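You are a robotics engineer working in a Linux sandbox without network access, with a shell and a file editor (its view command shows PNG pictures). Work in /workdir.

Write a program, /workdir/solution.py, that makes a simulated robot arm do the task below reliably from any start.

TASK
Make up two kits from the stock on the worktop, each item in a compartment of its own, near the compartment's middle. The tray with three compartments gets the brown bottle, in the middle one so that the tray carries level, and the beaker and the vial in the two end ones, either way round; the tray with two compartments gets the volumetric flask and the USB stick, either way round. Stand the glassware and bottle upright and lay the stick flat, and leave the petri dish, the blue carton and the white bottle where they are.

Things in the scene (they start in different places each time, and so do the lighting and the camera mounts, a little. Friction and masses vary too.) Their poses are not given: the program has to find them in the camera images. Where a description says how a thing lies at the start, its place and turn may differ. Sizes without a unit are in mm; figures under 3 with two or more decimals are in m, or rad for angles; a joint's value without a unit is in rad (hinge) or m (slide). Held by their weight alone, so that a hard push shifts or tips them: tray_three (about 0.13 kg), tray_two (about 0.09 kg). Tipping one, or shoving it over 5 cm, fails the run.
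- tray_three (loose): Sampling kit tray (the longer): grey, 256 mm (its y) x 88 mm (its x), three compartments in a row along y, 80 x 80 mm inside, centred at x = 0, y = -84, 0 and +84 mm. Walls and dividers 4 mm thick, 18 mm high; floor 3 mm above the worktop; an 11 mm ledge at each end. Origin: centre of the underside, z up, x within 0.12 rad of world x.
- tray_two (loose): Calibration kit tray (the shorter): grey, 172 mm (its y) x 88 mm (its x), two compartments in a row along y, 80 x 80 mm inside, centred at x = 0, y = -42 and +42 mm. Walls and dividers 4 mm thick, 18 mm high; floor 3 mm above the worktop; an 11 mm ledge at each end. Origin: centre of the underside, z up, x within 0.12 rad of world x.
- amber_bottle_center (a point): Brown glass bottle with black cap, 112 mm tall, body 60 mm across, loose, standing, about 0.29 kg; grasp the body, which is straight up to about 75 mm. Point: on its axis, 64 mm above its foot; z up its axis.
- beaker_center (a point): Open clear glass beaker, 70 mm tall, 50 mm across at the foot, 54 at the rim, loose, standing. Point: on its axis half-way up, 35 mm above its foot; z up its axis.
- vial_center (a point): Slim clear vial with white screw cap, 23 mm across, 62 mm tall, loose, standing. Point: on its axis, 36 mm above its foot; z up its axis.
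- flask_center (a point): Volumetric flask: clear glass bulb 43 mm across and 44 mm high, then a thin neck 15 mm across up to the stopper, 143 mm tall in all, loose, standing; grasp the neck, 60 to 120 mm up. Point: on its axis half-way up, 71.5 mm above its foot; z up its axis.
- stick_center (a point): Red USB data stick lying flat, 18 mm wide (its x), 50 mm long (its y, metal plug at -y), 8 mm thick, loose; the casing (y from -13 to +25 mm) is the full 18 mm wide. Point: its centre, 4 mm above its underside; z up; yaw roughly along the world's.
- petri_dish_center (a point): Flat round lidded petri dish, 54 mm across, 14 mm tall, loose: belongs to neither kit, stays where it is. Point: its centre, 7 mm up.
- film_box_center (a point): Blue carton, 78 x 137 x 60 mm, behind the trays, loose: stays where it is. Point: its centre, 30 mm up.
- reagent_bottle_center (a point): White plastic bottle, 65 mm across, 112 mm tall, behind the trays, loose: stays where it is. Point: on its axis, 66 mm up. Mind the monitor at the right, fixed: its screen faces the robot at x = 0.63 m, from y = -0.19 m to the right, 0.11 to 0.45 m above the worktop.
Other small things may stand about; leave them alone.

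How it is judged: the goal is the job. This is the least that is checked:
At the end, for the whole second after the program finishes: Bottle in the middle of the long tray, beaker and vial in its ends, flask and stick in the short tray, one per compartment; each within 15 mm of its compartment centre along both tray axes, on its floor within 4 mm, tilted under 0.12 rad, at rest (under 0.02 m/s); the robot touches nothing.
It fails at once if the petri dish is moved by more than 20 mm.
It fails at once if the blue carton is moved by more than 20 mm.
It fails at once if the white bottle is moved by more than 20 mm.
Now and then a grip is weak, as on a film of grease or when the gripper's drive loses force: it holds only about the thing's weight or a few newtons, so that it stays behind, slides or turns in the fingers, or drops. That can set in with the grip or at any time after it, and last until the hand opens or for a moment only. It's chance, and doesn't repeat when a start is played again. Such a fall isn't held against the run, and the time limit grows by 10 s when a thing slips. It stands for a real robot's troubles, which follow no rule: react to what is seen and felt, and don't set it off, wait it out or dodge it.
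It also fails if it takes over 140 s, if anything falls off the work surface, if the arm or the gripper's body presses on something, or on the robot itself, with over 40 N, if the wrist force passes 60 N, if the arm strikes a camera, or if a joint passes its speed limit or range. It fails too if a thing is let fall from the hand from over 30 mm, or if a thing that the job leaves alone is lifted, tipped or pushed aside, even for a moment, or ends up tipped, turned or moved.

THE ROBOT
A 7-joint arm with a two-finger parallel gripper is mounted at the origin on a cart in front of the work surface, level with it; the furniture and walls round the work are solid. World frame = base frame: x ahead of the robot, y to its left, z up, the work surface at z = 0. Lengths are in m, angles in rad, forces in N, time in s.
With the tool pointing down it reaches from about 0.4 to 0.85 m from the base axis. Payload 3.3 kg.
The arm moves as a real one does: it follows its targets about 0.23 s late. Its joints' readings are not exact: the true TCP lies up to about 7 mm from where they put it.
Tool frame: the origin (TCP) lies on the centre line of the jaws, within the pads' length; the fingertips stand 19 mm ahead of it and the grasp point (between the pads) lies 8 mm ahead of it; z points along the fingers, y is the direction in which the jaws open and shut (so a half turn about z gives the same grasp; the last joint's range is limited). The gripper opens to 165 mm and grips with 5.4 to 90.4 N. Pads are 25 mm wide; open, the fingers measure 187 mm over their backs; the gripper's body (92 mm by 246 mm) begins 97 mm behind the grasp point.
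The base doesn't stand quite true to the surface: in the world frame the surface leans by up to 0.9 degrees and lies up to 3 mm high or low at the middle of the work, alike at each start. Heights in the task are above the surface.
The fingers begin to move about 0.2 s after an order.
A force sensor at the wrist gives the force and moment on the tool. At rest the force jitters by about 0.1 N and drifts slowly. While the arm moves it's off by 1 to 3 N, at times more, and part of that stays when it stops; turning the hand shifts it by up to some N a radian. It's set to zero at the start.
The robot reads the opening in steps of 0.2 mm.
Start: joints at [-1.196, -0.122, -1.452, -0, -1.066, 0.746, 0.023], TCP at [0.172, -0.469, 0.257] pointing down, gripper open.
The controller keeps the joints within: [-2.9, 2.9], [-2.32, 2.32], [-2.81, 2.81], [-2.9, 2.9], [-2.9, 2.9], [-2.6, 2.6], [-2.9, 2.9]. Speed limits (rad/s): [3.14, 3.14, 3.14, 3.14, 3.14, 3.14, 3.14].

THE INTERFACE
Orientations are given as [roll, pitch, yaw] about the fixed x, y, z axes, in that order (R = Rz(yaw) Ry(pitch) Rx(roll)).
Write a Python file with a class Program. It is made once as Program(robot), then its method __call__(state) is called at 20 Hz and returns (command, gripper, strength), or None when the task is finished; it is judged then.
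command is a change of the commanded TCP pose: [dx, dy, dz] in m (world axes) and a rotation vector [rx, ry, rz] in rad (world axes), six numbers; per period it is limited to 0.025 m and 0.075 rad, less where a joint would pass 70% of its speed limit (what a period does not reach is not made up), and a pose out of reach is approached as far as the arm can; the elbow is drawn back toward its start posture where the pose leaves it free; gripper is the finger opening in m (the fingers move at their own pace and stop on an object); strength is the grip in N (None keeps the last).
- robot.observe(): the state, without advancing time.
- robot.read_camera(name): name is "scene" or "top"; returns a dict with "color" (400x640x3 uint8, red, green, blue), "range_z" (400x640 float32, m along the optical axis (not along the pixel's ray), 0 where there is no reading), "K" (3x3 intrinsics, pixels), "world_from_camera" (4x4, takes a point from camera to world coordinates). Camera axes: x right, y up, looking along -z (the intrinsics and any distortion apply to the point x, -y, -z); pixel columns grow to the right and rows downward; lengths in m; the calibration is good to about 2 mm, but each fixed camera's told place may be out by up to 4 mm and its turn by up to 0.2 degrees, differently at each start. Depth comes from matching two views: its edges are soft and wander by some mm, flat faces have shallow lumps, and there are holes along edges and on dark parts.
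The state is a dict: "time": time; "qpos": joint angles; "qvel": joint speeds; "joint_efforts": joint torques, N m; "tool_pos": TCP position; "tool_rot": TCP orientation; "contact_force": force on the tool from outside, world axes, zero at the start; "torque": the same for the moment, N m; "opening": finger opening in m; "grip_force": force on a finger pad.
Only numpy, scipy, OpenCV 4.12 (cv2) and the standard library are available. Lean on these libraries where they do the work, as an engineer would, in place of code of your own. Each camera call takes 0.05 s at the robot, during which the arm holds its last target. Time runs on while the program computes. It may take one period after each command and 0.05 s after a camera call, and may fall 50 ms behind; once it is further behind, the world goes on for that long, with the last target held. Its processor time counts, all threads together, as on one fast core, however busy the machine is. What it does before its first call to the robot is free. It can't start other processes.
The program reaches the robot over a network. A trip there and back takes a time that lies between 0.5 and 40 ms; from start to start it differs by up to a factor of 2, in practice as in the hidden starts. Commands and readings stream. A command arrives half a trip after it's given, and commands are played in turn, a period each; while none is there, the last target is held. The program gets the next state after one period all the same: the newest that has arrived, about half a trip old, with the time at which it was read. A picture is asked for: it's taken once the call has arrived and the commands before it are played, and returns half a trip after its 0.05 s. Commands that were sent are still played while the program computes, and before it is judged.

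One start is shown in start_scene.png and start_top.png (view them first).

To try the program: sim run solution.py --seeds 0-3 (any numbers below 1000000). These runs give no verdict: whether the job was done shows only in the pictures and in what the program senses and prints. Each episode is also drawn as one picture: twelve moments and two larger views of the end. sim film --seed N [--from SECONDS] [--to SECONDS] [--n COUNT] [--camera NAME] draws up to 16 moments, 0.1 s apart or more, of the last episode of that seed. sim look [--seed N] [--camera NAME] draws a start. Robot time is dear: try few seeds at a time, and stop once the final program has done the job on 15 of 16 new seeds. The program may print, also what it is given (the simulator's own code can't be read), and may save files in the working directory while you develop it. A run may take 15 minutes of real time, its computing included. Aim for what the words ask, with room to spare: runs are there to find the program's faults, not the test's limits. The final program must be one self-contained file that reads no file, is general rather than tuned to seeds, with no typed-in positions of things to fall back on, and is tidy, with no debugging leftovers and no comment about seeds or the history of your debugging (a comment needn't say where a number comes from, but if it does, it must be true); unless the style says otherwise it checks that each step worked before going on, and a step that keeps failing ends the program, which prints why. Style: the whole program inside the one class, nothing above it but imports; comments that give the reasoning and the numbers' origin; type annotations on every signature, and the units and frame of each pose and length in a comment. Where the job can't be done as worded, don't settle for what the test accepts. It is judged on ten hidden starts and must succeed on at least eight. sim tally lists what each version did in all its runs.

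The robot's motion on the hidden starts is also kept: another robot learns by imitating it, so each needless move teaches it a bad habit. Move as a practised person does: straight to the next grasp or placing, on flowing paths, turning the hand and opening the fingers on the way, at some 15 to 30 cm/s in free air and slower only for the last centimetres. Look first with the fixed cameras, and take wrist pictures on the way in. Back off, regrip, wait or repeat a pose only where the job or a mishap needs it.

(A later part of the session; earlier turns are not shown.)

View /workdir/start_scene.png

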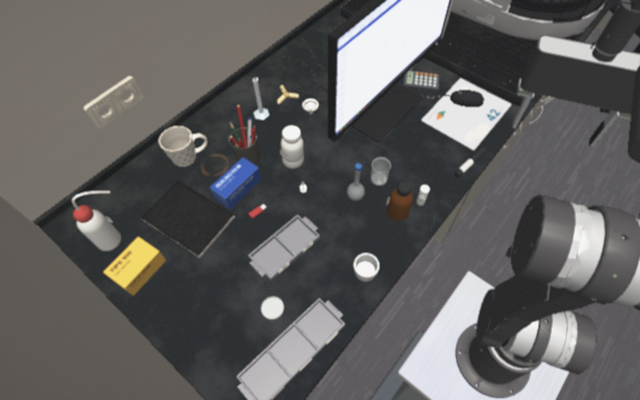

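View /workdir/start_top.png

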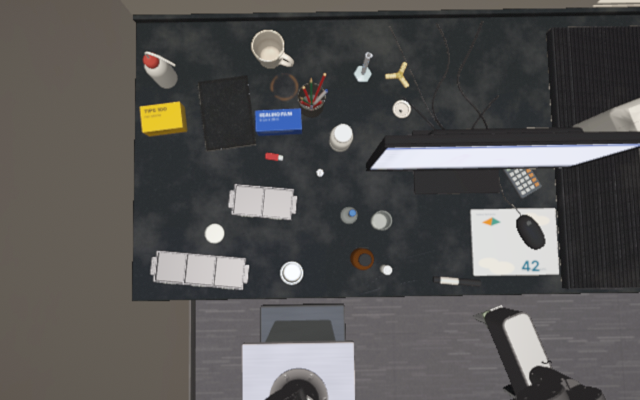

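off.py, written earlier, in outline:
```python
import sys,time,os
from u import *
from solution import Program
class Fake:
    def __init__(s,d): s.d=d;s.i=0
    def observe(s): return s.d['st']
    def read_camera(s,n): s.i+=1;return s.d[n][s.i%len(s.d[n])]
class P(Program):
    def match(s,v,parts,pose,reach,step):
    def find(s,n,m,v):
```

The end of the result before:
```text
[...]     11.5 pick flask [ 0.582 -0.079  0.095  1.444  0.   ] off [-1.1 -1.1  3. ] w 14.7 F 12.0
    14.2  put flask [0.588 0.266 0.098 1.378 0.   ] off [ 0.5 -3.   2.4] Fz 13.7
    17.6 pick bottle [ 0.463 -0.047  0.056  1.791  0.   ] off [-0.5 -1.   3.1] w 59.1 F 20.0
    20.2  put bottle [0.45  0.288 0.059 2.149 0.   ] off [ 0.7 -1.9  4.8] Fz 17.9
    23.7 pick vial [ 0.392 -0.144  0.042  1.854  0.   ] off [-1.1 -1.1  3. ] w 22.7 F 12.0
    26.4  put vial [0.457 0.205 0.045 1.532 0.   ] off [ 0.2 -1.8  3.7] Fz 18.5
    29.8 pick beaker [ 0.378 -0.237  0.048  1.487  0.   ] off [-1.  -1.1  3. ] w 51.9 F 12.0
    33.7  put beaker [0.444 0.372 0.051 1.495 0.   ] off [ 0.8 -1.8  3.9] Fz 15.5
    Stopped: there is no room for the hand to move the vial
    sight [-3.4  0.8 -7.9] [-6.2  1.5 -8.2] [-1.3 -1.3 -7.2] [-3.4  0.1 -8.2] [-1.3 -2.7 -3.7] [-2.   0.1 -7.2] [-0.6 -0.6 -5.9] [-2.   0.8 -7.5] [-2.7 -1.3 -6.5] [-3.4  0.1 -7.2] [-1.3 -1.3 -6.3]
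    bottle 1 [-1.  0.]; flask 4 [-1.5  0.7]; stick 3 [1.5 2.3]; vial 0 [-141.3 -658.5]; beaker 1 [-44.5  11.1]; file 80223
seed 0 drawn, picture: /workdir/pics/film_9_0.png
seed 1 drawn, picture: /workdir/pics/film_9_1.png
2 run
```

```bash
cd /workdir; cat > re.py.txt <<'E'
E
rm re.py.txt; cat > rp.py <<'E'
from off import *
def looks(n):
    log,sh=pickle.load(open(f'data/r{n}.pkl','rb'));L=[]
    for i in range(3,len(sh)-1):
        if sh[i][0]=='scene' and sh[i+1][0]=='scene' and sh[i-1][0]=='top': L.append({'st':sh[i+1][1],'top':[s[2] for s in sh[i-3:i]],'scene':[s[2] for s in sh[i:i+2]]})
    return log,L
if __name__=='__main__':
  O=[]
  for n in sys.argv[1:]:
    n,_,k=n.partition(':');log,L=looks(n);p=P(Fake(L[0]));p.survey()
    if k!='0':
      print('-- later');p.robot=Fake(L[int(k or -1)]);t=time.process_time()
      try: p.find_items(p.look())
      except p.Stop as e: print(e)
      print(time.process_time()-t)
    O.append(draw(p))
  cv2.imwrite('pics/o.png',np.vstack(O))
E
python3 rp.py 96723 80223 | grep -A6 later
cat > lg.py <<'E'
from off import *
log,sh=pickle.load(open(f'data/r{sys.argv[1]}.pkl','rb'))
for st,h,s,o,w in log:
    if float(sys.argv[2])<=st['time']<=float(sys.argv[3]): print('%.2f'%st['time'],h.round(3),s,st['tool_pos'],st['contact_force'].round(1),st['torque'].round(2),'%.1f/%.1f g%.1f'%(o*1e3,st['opening']*1e3,st['grip_force']))
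E
python3 lg.py 80223 0 1.9;python3 lg.py 80223 3.5 5; python3 lg.py 80223 7.7 8.9;python3 lg.py 80223 19.3 20.7
```

View /workdir/pics/o.png

```text
-- later
  bottle [0.416  0.2015 0.    ] up 1.0 n 8 best 0.75 other 0.36
  flask [0.545 0.221 0.   ] up 1.0 n 163 best 0.56 other 0.49
  stick [0.546  0.1425 0.    ] up 1.0 n 96 best 0.71 other 0.48
  vial [0.427 0.288 0.   ] up 1.0 n 1810 best 0.56 other 0.53
  beaker [0.572  0.2345 0.026 ] up 0.0 n 1050 best 0.45 other 0.45
6.102545458
--
-- later
  bottle [0.4495 0.2885 0.    ] up 1.0 n 8 best 0.76 other 0.36
  flask [0.587  0.2665 0.    ] up 1.0 n 162 best 0.55 other 0.48
  stick [0.581  0.1845 0.    ] up 1.0 n 128 best 0.70 other 0.43
  vial [ 0.3155 -0.4537  0.012 ] up 0.0 n 1977 best 0.58 other 0.57
  beaker [0.406  0.2996 0.026 ] up 0.0 n 1017 best 0.47 other 0.47
6.511938628000001
0.00 [ 0.175 -0.467  0.246  1.92   0.   ] [ 0.1751 -0.4677  0.2538] [ 0.1736 -0.4682  0.2548] [0. 0. 0.] [ 0.01 -0.01  0.  ] 165.0/165.2 g0.0
1.24 [ 0.178 -0.466  0.244  1.908  0.   ] [ 0.1782 -0.4669  0.2516] [ 0.1736 -0.4682  0.2548] [ 0.  -0.1  0. ] [-0.02  0.01  0.01] 165.0/165.2 g0.0
1.29 [ 0.182 -0.465  0.241  1.889  0.   ] [ 0.1828 -0.4656  0.2484] [ 0.1736 -0.4682  0.2548] [-0.1  0.1  0.1] [-0.01 -0.   -0.  ] 165.0/165.2 g0.0
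1.34 [ 0.189 -0.463  0.236  1.865  0.   ] [ 0.189  -0.464   0.2441] [ 0.1737 -0.4682  0.2549] [-0.1 -0.3  0.5] [-0.03  0.02  0.03] 165.0/165.2 g0.0
1.39 [ 0.196 -0.461  0.231  1.835  0.   ] [ 0.1967 -0.4619  0.2387] [ 0.1742 -0.468   0.2547] [0.3 0.2 0.3] [-0.02  0.03  0.02] 165.0/165.2 g0.0
1.44 [ 0.205 -0.459  0.224  1.799  0.   ] [ 0.206  -0.4593  0.2323] [ 0.175  -0.468   0.2539] [ 1.1  0.7 -0.1] [0.02 0.03 0.01] 165.0/165.2 g0.0
1.49 [ 0.216 -0.456  0.217  1.756  0.   ] [ 0.2168 -0.4564  0.2247] [ 0.1761 -0.4681  0.2522] [-2.4 -0.4  1. ] [-0.07  0.19  0.  ] 165.0/165.0 g0.0
1.54 [ 0.227 -0.453  0.209  1.714  0.   ] [ 0.2276 -0.4535  0.2172] [ 0.1796 -0.4674  0.2496] [-2.8 -0.5  1.3] [-0.08  0.24  0.01] 165.0/165.0 g0.0
1.59 [ 0.238 -0.45   0.202  1.672  0.   ] [ 0.2384 -0.4506  0.2097] [ 0.1857 -0.4659  0.2461] [-1.8  1.9 -0.9] [-0.    0.05 -0.  ] 48.0/165.0 g0.0
1.64 [ 0.248 -0.447  0.194  1.629  0.   ] [ 0.2493 -0.4476  0.2022] [ 0.1924 -0.4641  0.242 ] [-2.6  2.1 -0.2] [-0.02  0.09  0.03] 48.0/165.0 g0.0
1.69 [ 0.259 -0.444  0.186  1.587  0.   ] [ 0.2601 -0.4447  0.1947] [ 0.2003 -0.4619  0.2369] [-1.6 -0.9  0.2] [-0.02  0.07  0.02] 48.0/165.0 g0.0
1.74 [ 0.27  -0.441  0.179  1.545  0.   ] [ 0.2709 -0.4418  0.1871] [ 0.2092 -0.4593  0.2309] [-2.4  0.6 -0.9] [ 0.01  0.06 -0.  ] 48.0/165.0 g0.0
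1.79 [ 0.281 -0.438  0.171  1.502  0.   ] [ 0.2817 -0.4388  0.1796] [ 0.2188 -0.4567  0.2243] [-2.7  1.3  1.3] [-0.01  0.06  0.  ] 48.0/165.0 g0.0
1.84 [ 0.291 -0.435  0.163  1.46   0.   ] [ 0.2925 -0.4359  0.1721] [ 0.2289 -0.4541  0.2174] [-0.3  0.5  4. ] [0.01 0.05 0.  ] 48.0/162.0 g0.0
1.89 [ 0.302 -0.432  0.156  1.418  0.   ] [ 0.3033 -0.433   0.1646] [ 0.2394 -0.4514  0.2102] [-1.4 -0.3  2.3] [-0.01  0.03 -0.  ] 48.0/152.5 g0.0
3.54 [ 0.468 -0.387  0.006  0.761  0.   ] [ 0.4715 -0.3875  0.0171] [ 0.4702 -0.3891  0.0234] [-2.2 -0.2 -0.6] [0.02 0.01 0.  ] 48.0/48.0 g0.0
3.59 [ 0.468 -0.387  0.006  0.761  0.   ] [ 0.4715 -0.3875  0.0171] [ 0.4702 -0.389   0.0225] [-1.6  0.  -0.7] [ 0.   -0.01  0.02] 48.0/48.0 g0.0
3.64 [ 0.468 -0.387  0.006  0.761  0.   ] [ 0.4715 -0.3875  0.0171] [ 0.4702 -0.3889  0.0218] [-1.1 -0.2 -0.8] [0.02 0.   0.  ] 48.0/48.0 g0.0
3.69 [ 0.468 -0.387  0.006  0.761  0.   ] [ 0.4715 -0.3875  0.0171] [ 0.4702 -0.3889  0.0212] [-1.9 -0.3 -0.4] [0.01 0.   0.02] 48.0/48.0 g0.0
3.74 [ 0.468 -0.387  0.006  0.761  0.   ] [ 0.4715 -0.3875  0.0171] [ 0.4702 -0.3888  0.0207] [-1.3  0.  -0.1] [-0.01 -0.    0.01] 48.0/48.0 g0.0
3.79 [ 0.468 -0.387  0.006  0.761  0.   ] [ 0.4715 -0.3875  0.0171] [ 0.4702 -0.3888  0.0205] [-1.5  0.3  1.3] [0.05 0.02 0.  ] 48.0/48.0 g0.4
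3.84 [ 0.468 -0.387  0.006  0.761  0.   ] [ 0.4715 -0.3875  0.0171] [ 0.4701 -0.3888  0.0205] [-1.9  0.1  1.9] [0.01 0.01 0.02] 48.0/48.0 g0.8
3.89 [ 0.468 -0.387  0.011  0.761  0.   ] [ 0.4714 -0.3875  0.0217] [ 0.4702 -0.3888  0.0205] [-1.9  0.1  2.5] [0.   0.02 0.  ] 43.0/48.0 g1.3
3.94 [ 0.468 -0.387  0.011  0.761  0.   ] [ 0.4714 -0.3875  0.0217] [ 0.4702 -0.3888  0.0205] [-2.   0.2  2.9] [-0.    0.02 -0.  ] 38.0/48.0 g1.6
3.99 [ 0.468 -0.387  0.011  0.761  0.   ] [ 0.4714 -0.3875  0.0217] [ 0.4702 -0.3888  0.0205] [-2.1  0.2  3.1] [ 0.01 -0.    0.02] 33.0/48.0 g1.6
4.04 [ 0.468 -0.387  0.011  0.761  0.   ] [ 0.4714 -0.3875  0.0217] [ 0.4702 -0.3888  0.0205] [-2.1  0.3  3.2] [-0.    0.03  0.01] 28.0/48.0 g1.6
4.09 [ 0.468 -0.387  0.011  0.761  0.   ] [ 0.4714 -0.3875  0.0217] [ 0.4702 -0.3888  0.0205] [-2.1  0.4  3.1] [-0.01  0.01  0.02] 23.0/48.0 g1.6
4.14 [ 0.468 -0.387  0.011  0.761  0.   ] [ 0.4714 -0.3875  0.0217] [ 0.4707 -0.3894  0.0205] [ 1.4 -2.5  1.2] [-0.29 -0.32  0.03] 18.0/45.8 g0.2
4.19 [ 0.468 -0.387  0.011  0.761  0.   ] [ 0.4714 -0.3875  0.0217] [ 0.4703 -0.3891  0.0205] [-1.  -1.2  1.6] [-0.28 -0.28  0.01] 0.0/41.9 g0.9
4.24 [ 0.468 -0.387  0.011  0.761  0.   ] [ 0.4714 -0.3875  0.0217] [ 0.4699 -0.3887  0.0205] [-1.3 -0.6  0.6] [-0.14 -0.15  0.01] 0.0/37.2 g0.5
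4.36 [ 0.468 -0.387  0.011  0.761  0.   ] [ 0.4714 -0.3875  0.0217] [ 0.4685 -0.3875  0.0209] [-1.6  0.1  0.2] [0.01 0.03 0.01] 0.0/26.0 g0.0
4.41 [ 0.468 -0.387  0.011  0.761  0.   ] [ 0.4714 -0.3875  0.0217] [ 0.4687 -0.3877  0.0214] [-2.1  0.1  0.6] [0.02 0.02 0.  ] 0.0/21.0 g0.0
4.46 [ 0.468 -0.387  0.012  0.761  0.   ] [ 0.4714 -0.3875  0.0227] [ 0.4691 -0.388   0.0221] [-1.7 -0.2  0.1] [ 0.03  0.01 -0.  ] 0.0/17.9 g12.0
4.51 [ 0.468 -0.387  0.014  0.761  0.   ] [ 0.4714 -0.3875  0.0247] [ 0.4694 -0.3882  0.0226] [-1.5 -0.   0.1] [-0.01  0.01  0.01] 0.0/17.9 g12.0
4.56 [ 0.468 -0.387  0.017  0.761  0.   ] [ 0.4714 -0.3875  0.0277] [ 0.4696 -0.3884  0.0231] [-1.3 -0.2  0.1] [ 0.   -0.01  0.01] 0.0/17.9 g12.0
4.61 [ 0.468 -0.386  0.021  0.762  0.   ] [ 0.4713 -0.3867  0.0316] [ 0.4696 -0.3884  0.0236] [-1.3 -0.2 -0.2] [ 0.   -0.01  0.01] 0.0/17.9 g12.0
4.66 [ 0.468 -0.383  0.025  0.765  0.   ] [ 0.471  -0.3842  0.0362] [ 0.4697 -0.3884  0.0244] [-1.1 -0.5 -0.7] [-0.    0.01  0.01] 0.0/17.9 g12.0
4.71 [ 0.468 -0.379  0.031  0.77   0.   ] [ 0.4707 -0.3798  0.0414] [ 0.4697 -0.3884  0.0256] [-1.1 -1.2 -0.8] [-0.02  0.01  0.01] 0.0/17.9 g12.0
4.76 [ 0.467 -0.373  0.037  0.777  0.   ] [ 0.4703 -0.3737  0.0474] [ 0.4696 -0.3883  0.0276] [-1.1 -0.9 -0.7] [-0.01 -0.01  0.01] 0.0/17.9 g12.0
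4.81 [ 0.467 -0.365  0.042  0.786  0.   ] [ 0.4698 -0.3657  0.0531] [ 0.4695 -0.388   0.0303] [-1.4 -0.4 -0.4] [-0.03 -0.01  0.02] 0.0/17.9 g12.0
4.86 [ 0.467 -0.355  0.048  0.797  0.   ] [ 0.4693 -0.356   0.0584] [ 0.469  -0.3872  0.0337] [-0.9  0.1 -0.5] [-0.03 -0.04  0.03] 0.0/17.9 g12.0
4.91 [ 0.466 -0.344  0.053  0.81   0.   ] [ 0.4687 -0.3445  0.0635] [ 0.468  -0.3858  0.038 ] [-3.6 -2.7 -1.7] [-0.22  0.17  0.02] 0.0/17.9 g12.0
4.96 [ 0.466 -0.331  0.058  0.824  0.   ] [ 0.4683 -0.3319  0.0684] [ 0.4687 -0.3823  0.0437] [-3.4 -2.9 -0.4] [-0.11  0.02  0.  ] 0.0/17.9 g12.0
7.71 [0.58  0.186 0.012 1.415 0.   ] [0.5853 0.1849 0.0234] [0.5839 0.1832 0.0341] [-0.5 -0.3 -0.2] [0.05 0.   0.01] 0.0/17.9 g12.0
7.76 [0.58  0.186 0.011 1.415 0.   ] [0.5853 0.1849 0.0227] [0.5846 0.1833 0.033 ] [-0.6 -1.2  0.7] [0.04 0.02 0.  ] 0.0/17.9 g12.0
7.81 [0.58  0.186 0.01  1.415 0.   ] [0.5853 0.1849 0.0221] [0.5854 0.1833 0.032 ] [-0.8  0.2  0.7] [ 0.04 -0.   -0.01] 0.0/17.9 g12.0
7.86 [0.58  0.186 0.01  1.415 0.   ] [0.5853 0.1849 0.0216] [0.5857 0.183  0.0308] [-0.9  0.1 -0.2] [ 0.04 -0.01  0.02] 0.0/17.9 g12.0
7.91 [0.58  0.186 0.009 1.415 0.   ] [0.5853 0.1849 0.0213] [0.5858 0.1824 0.0296] [-0.8 -0.4  0.4] [0.03 0.01 0.  ] 0.0/17.9 g12.0
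7.96 [0.58  0.186 0.009 1.415 0.   ] [0.5853 0.1849 0.0211] [0.5857 0.1816 0.0283] [ 0.3 -1.6  0.1] [-0.14 -0.05 -0.  ] 0.0/17.9 g12.0
8.01 [0.58  0.186 0.009 1.415 0.   ] [0.5853 0.1849 0.021 ] [0.5853 0.1819 0.0272] [-1.2  0.1  0.3] [0.02 0.02 0.01] 0.0/17.9 g12.0
8.06 [0.58  0.186 0.009 1.415 0.   ] [0.5853 0.1849 0.021 ] [0.5851 0.1821 0.0263] [-1.3  0.5 -0. ] [0.03 0.03 0.01] 0.0/17.9 g12.0
8.11 [0.58  0.186 0.009 1.415 0.   ] [0.5853 0.1849 0.021 ] [0.5848 0.1823 0.0255] [-0.7 -0.1 -0. ] [0.02 0.01 0.01] 0.0/17.9 g12.0
8.16 [0.58  0.186 0.009 1.415 0.   ] [0.5853 0.1849 0.021 ] [0.5846 0.1826 0.0249] [-0.3 -0.3 -0.2] [0.02 0.02 0.02] 0.0/17.9 g12.0
8.21 [0.58  0.186 0.009 1.415 0.   ] [0.5853 0.1849 0.021 ] [0.5845 0.1828 0.0245] [-0.8  0.1 -0.5] [0.02 0.02 0.01] 0.0/17.9 g12.0
8.26 [0.58  0.186 0.009 1.415 0.   ] [0.5853 0.1849 0.021 ] [0.5844 0.183  0.0244] [-0.9 -0.7  1.1] [-0.06  0.02  0.02] 0.0/17.9 g12.0
8.31 [0.58  0.186 0.009 1.415 0.   ] [0.5853 0.1849 0.021 ] [0.5845 0.1832 0.0243] [-0.9 -0.3  1.4] [-0.04  0.01  0.02] 0.0/17.9 g12.0
8.36 [0.58  0.186 0.009 1.415 0.   ] [0.5853 0.1849 0.021 ] [0.5844 0.1833 0.0243] [-0.7 -0.7  1.1] [-0.04 -0.01 -0.  ] 38.0/17.9 g12.0
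8.41 [0.58  0.186 0.009 1.415 0.   ] [0.5853 0.1849 0.021 ] [0.5844 0.1834 0.0242] [-0.5 -0.6  1.3] [-0.06 -0.01 -0.01] 38.0/17.9 g12.0
8.46 [0.58  0.186 0.009 1.415 0.   ] [0.5853 0.1849 0.021 ] [0.5844 0.1835 0.0241] [-0.6 -0.6  1.1] [-0.04 -0.02  0.01] 38.0/17.9 g12.0
8.51 [0.58  0.186 0.009 1.415 0.   ] [0.5853 0.1849 0.021 ] [0.5844 0.1835 0.024 ] [-0.5 -0.7  1.3] [-0.05 -0.04 -0.  ] 38.0/17.9 g12.0
8.56 [0.58  0.186 0.009 1.415 0.   ] [0.5853 0.1849 0.021 ] [0.5844 0.1836 0.024 ] [-0.6 -0.7  1.1] [-0.02 -0.04  0.01] 38.0/17.9 g12.0
8.61 [0.58  0.186 0.01  1.415 0.   ] [0.5853 0.1849 0.022 ] [0.5843 0.1836 0.0238] [-0.7 -0.   0. ] [0.04 0.01 0.  ] 38.0/20.8 g0.0
8.73 [0.58  0.186 0.012 1.415 0.   ] [0.5853 0.1849 0.024 ] [0.584  0.1837 0.0235] [-0.6 -0.4 -0.1] [ 0.01 -0.01  0.01] 38.0/36.5 g0.0
8.78 [0.58  0.186 0.015 1.415 0.   ] [0.5852 0.1849 0.027 ] [0.584  0.1837 0.0235] [-0.8 -0.3 -0. ] [0.01 0.02 0.02] 38.0/37.4 g0.0
8.83 [0.58  0.186 0.019 1.415 0.   ] [0.5852 0.1847 0.0311] [0.584  0.1837 0.0235] [-0.7 -0.3  0.3] [0.04 0.02 0.  ] 38.0/37.8 g0.0
8.88 [0.58  0.185 0.025 1.415 0.   ] [0.5851 0.1834 0.0368] [0.5839 0.1837 0.0235] [-0.8 -0.4  0.2] [ 0.03 -0.01  0.01] 38.0/37.9 g0.0
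19.33 [0.45  0.288 0.065 2.149 0.   ] [0.451  0.2905 0.0722] [0.4498 0.265  0.1005] [ 0.   0.  -2.2] [ 0.12  0.01 -0.02] 0.0/59.1 g20.0
19.38 [0.45  0.288 0.062 2.149 0.   ] [0.451  0.2905 0.0698] [0.4491 0.2724 0.0962] [ 0.9  1.1 -2.7] [ 0.2   0.06 -0.02] 0.0/59.1 g20.0
19.43 [0.45  0.288 0.061 2.149 0.   ] [0.451  0.2905 0.0684] [0.4489 0.2781 0.0915] [ 0.6  1.4 -3.6] [0.22 0.02 0.  ] 0.0/59.1 g20.0
19.48 [0.45  0.288 0.06  2.149 0.   ] [0.451  0.2905 0.0675] [0.449  0.2821 0.0873] [-1.1  0.3 -4.3] [ 0.12  0.08 -0.  ] 0.0/59.1 g20.0
19.53 [0.45  0.288 0.059 2.149 0.   ] [0.451  0.2905 0.0666] [0.4498 0.2852 0.084 ] [ 0.5 -0.  -3.5] [0.14 0.03 0.  ] 0.0/59.1 g20.0
19.58 [0.45  0.288 0.058 2.149 0.   ] [0.4511 0.2905 0.0657] [0.4506 0.2872 0.081 ] [ 0.7  0.5 -3.5] [ 0.14 -0.04 -0.01] 0.0/59.1 g20.0
19.63 [0.45  0.288 0.057 2.149 0.   ] [0.4511 0.2905 0.0648] [0.4507 0.2881 0.0781] [ 0.2  0.1 -3.2] [ 0.08 -0.01 -0.  ] 0.0/59.1 g20.0
19.68 [0.45  0.288 0.056 2.149 0.   ] [0.4511 0.2905 0.0639] [0.4506 0.2885 0.0756] [-0.9 -0.2 -3.4] [ 0.05  0.03 -0.01] 0.0/59.1 g20.0
19.73 [0.45  0.288 0.056 2.149 0.   ] [0.4511 0.2905 0.063 ] [0.4504 0.2886 0.0735] [ 0.  -0.1 -3.5] [0.07 0.03 0.  ] 0.0/59.1 g20.0
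19.78 [0.45  0.288 0.055 2.149 0.   ] [0.4511 0.2905 0.0622] [0.4504 0.2886 0.0718] [ 1.  -0.8 -2.9] [0.04 0.05 0.01] 0.0/59.1 g20.0
19.83 [0.45  0.288 0.054 2.149 0.   ] [0.4511 0.2905 0.0616] [0.4505 0.2885 0.0714] [-0.4  1.4  7.1] [0.3  0.28 0.03] 0.0/59.1 g20.0
19.88 [0.45  0.288 0.064 2.149 0.   ] [0.451  0.2905 0.0714] [0.4505 0.2886 0.0714] [-1.3 -0.5 12.8] [-0.22  0.52 -0.01] 80.0/59.1 g19.9
19.93 [0.45  0.288 0.064 2.149 0.   ] [0.451  0.2905 0.0714] [0.4505 0.2887 0.0713] [-2.4 -1.  16.7] [-0.37  0.75 -0.02] 80.0/59.1 g19.9
19.98 [0.45  0.288 0.064 2.149 0.   ] [0.451  0.2905 0.0714] [0.4505 0.2887 0.0713] [-2.7 -1.  17.9] [-0.41  0.83 -0.02] 80.0/59.1 g19.9
20.03 [0.45  0.288 0.064 2.149 0.   ] [0.451  0.2905 0.0714] [0.4505 0.2887 0.0713] [-2.6 -1.2 17.7] [-0.43  0.84 -0.03] 80.0/59.1 g19.9
20.08 [0.45  0.288 0.064 2.149 0.   ] [0.451  0.2905 0.0714] [0.4505 0.2887 0.0714] [-1.7 -0.7 11.4] [-0.28  0.55 -0.02] 80.0/59.1 g19.9
20.13 [0.45  0.288 0.065 2.149 0.   ] [0.451  0.2905 0.0724] [0.4507 0.2887 0.071 ] [-0.6  0.7 -1. ] [ 0.06  0.05 -0.  ] 80.0/62.1 g0.0
20.26 [0.45  0.288 0.067 2.149 0.   ] [0.451  0.2905 0.0744] [0.4513 0.2877 0.0713] [0.4 0.7 0.6] [ 0.04  0.06 -0.  ] 80.0/78.3 g0.0
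20.31 [0.45  0.288 0.07  2.149 0.   ] [0.4509 0.2905 0.0774] [0.4506 0.2873 0.0713] [-0.2  0.3 -0.5] [ 0.03  0.06 -0.  ] 80.0/79.4 g0.0
20.36 [0.45  0.288 0.074 2.149 0.   ] [0.4509 0.2905 0.0814] [0.4502 0.2873 0.0716] [-0.2  0.6 -0.2] [ 0.04  0.05 -0.  ] 80.0/79.8 g0.0
20.41 [0.45  0.288 0.079 2.149 0.   ] [0.4508 0.2905 0.0864] [0.45   0.2875 0.0724] [ 0.1  0.4 -0.8] [ 0.03  0.02 -0.  ] 80.0/80.0 g0.0
20.46 [0.45  0.288 0.085 2.149 0.   ] [0.4507 0.2905 0.0924] [0.4498 0.2877 0.0738] [ 1.   0.2 -1.4] [ 0.04  0.03 -0.01] 80.0/80.0 g0.0
20.51 [0.45  0.288 0.092 2.149 0.   ] [0.4507 0.2905 0.0994] [0.4497 0.2879 0.076 ] [ 0.9  0.6 -0.3] [ 0.04  0.02 -0.02] 80.0/80.0 g0.0
20.56 [0.45  0.288 0.099 2.149 0.   ] [0.4506 0.2905 0.1064] [0.4496 0.2882 0.0791] [ 0.1 -0.2 -0.6] [ 0.04  0.02 -0.01] 80.0/80.0 g0.0
20.61 [0.45  0.288 0.106 2.149 0.   ] [0.4505 0.2905 0.1134] [0.4496 0.2885 0.083 ] [-0.5 -1.3 -1.1] [ 0.03  0.01 -0.02] 80.0/80.0 g0.0
20.66 [0.45  0.288 0.113 2.149 0.   ] [0.4504 0.2905 0.1204] [0.4495 0.2887 0.0877] [-0.5 -0.3 -0.8] [ 0.02  0.02 -0.01] 80.0/80.0 g0.0
```

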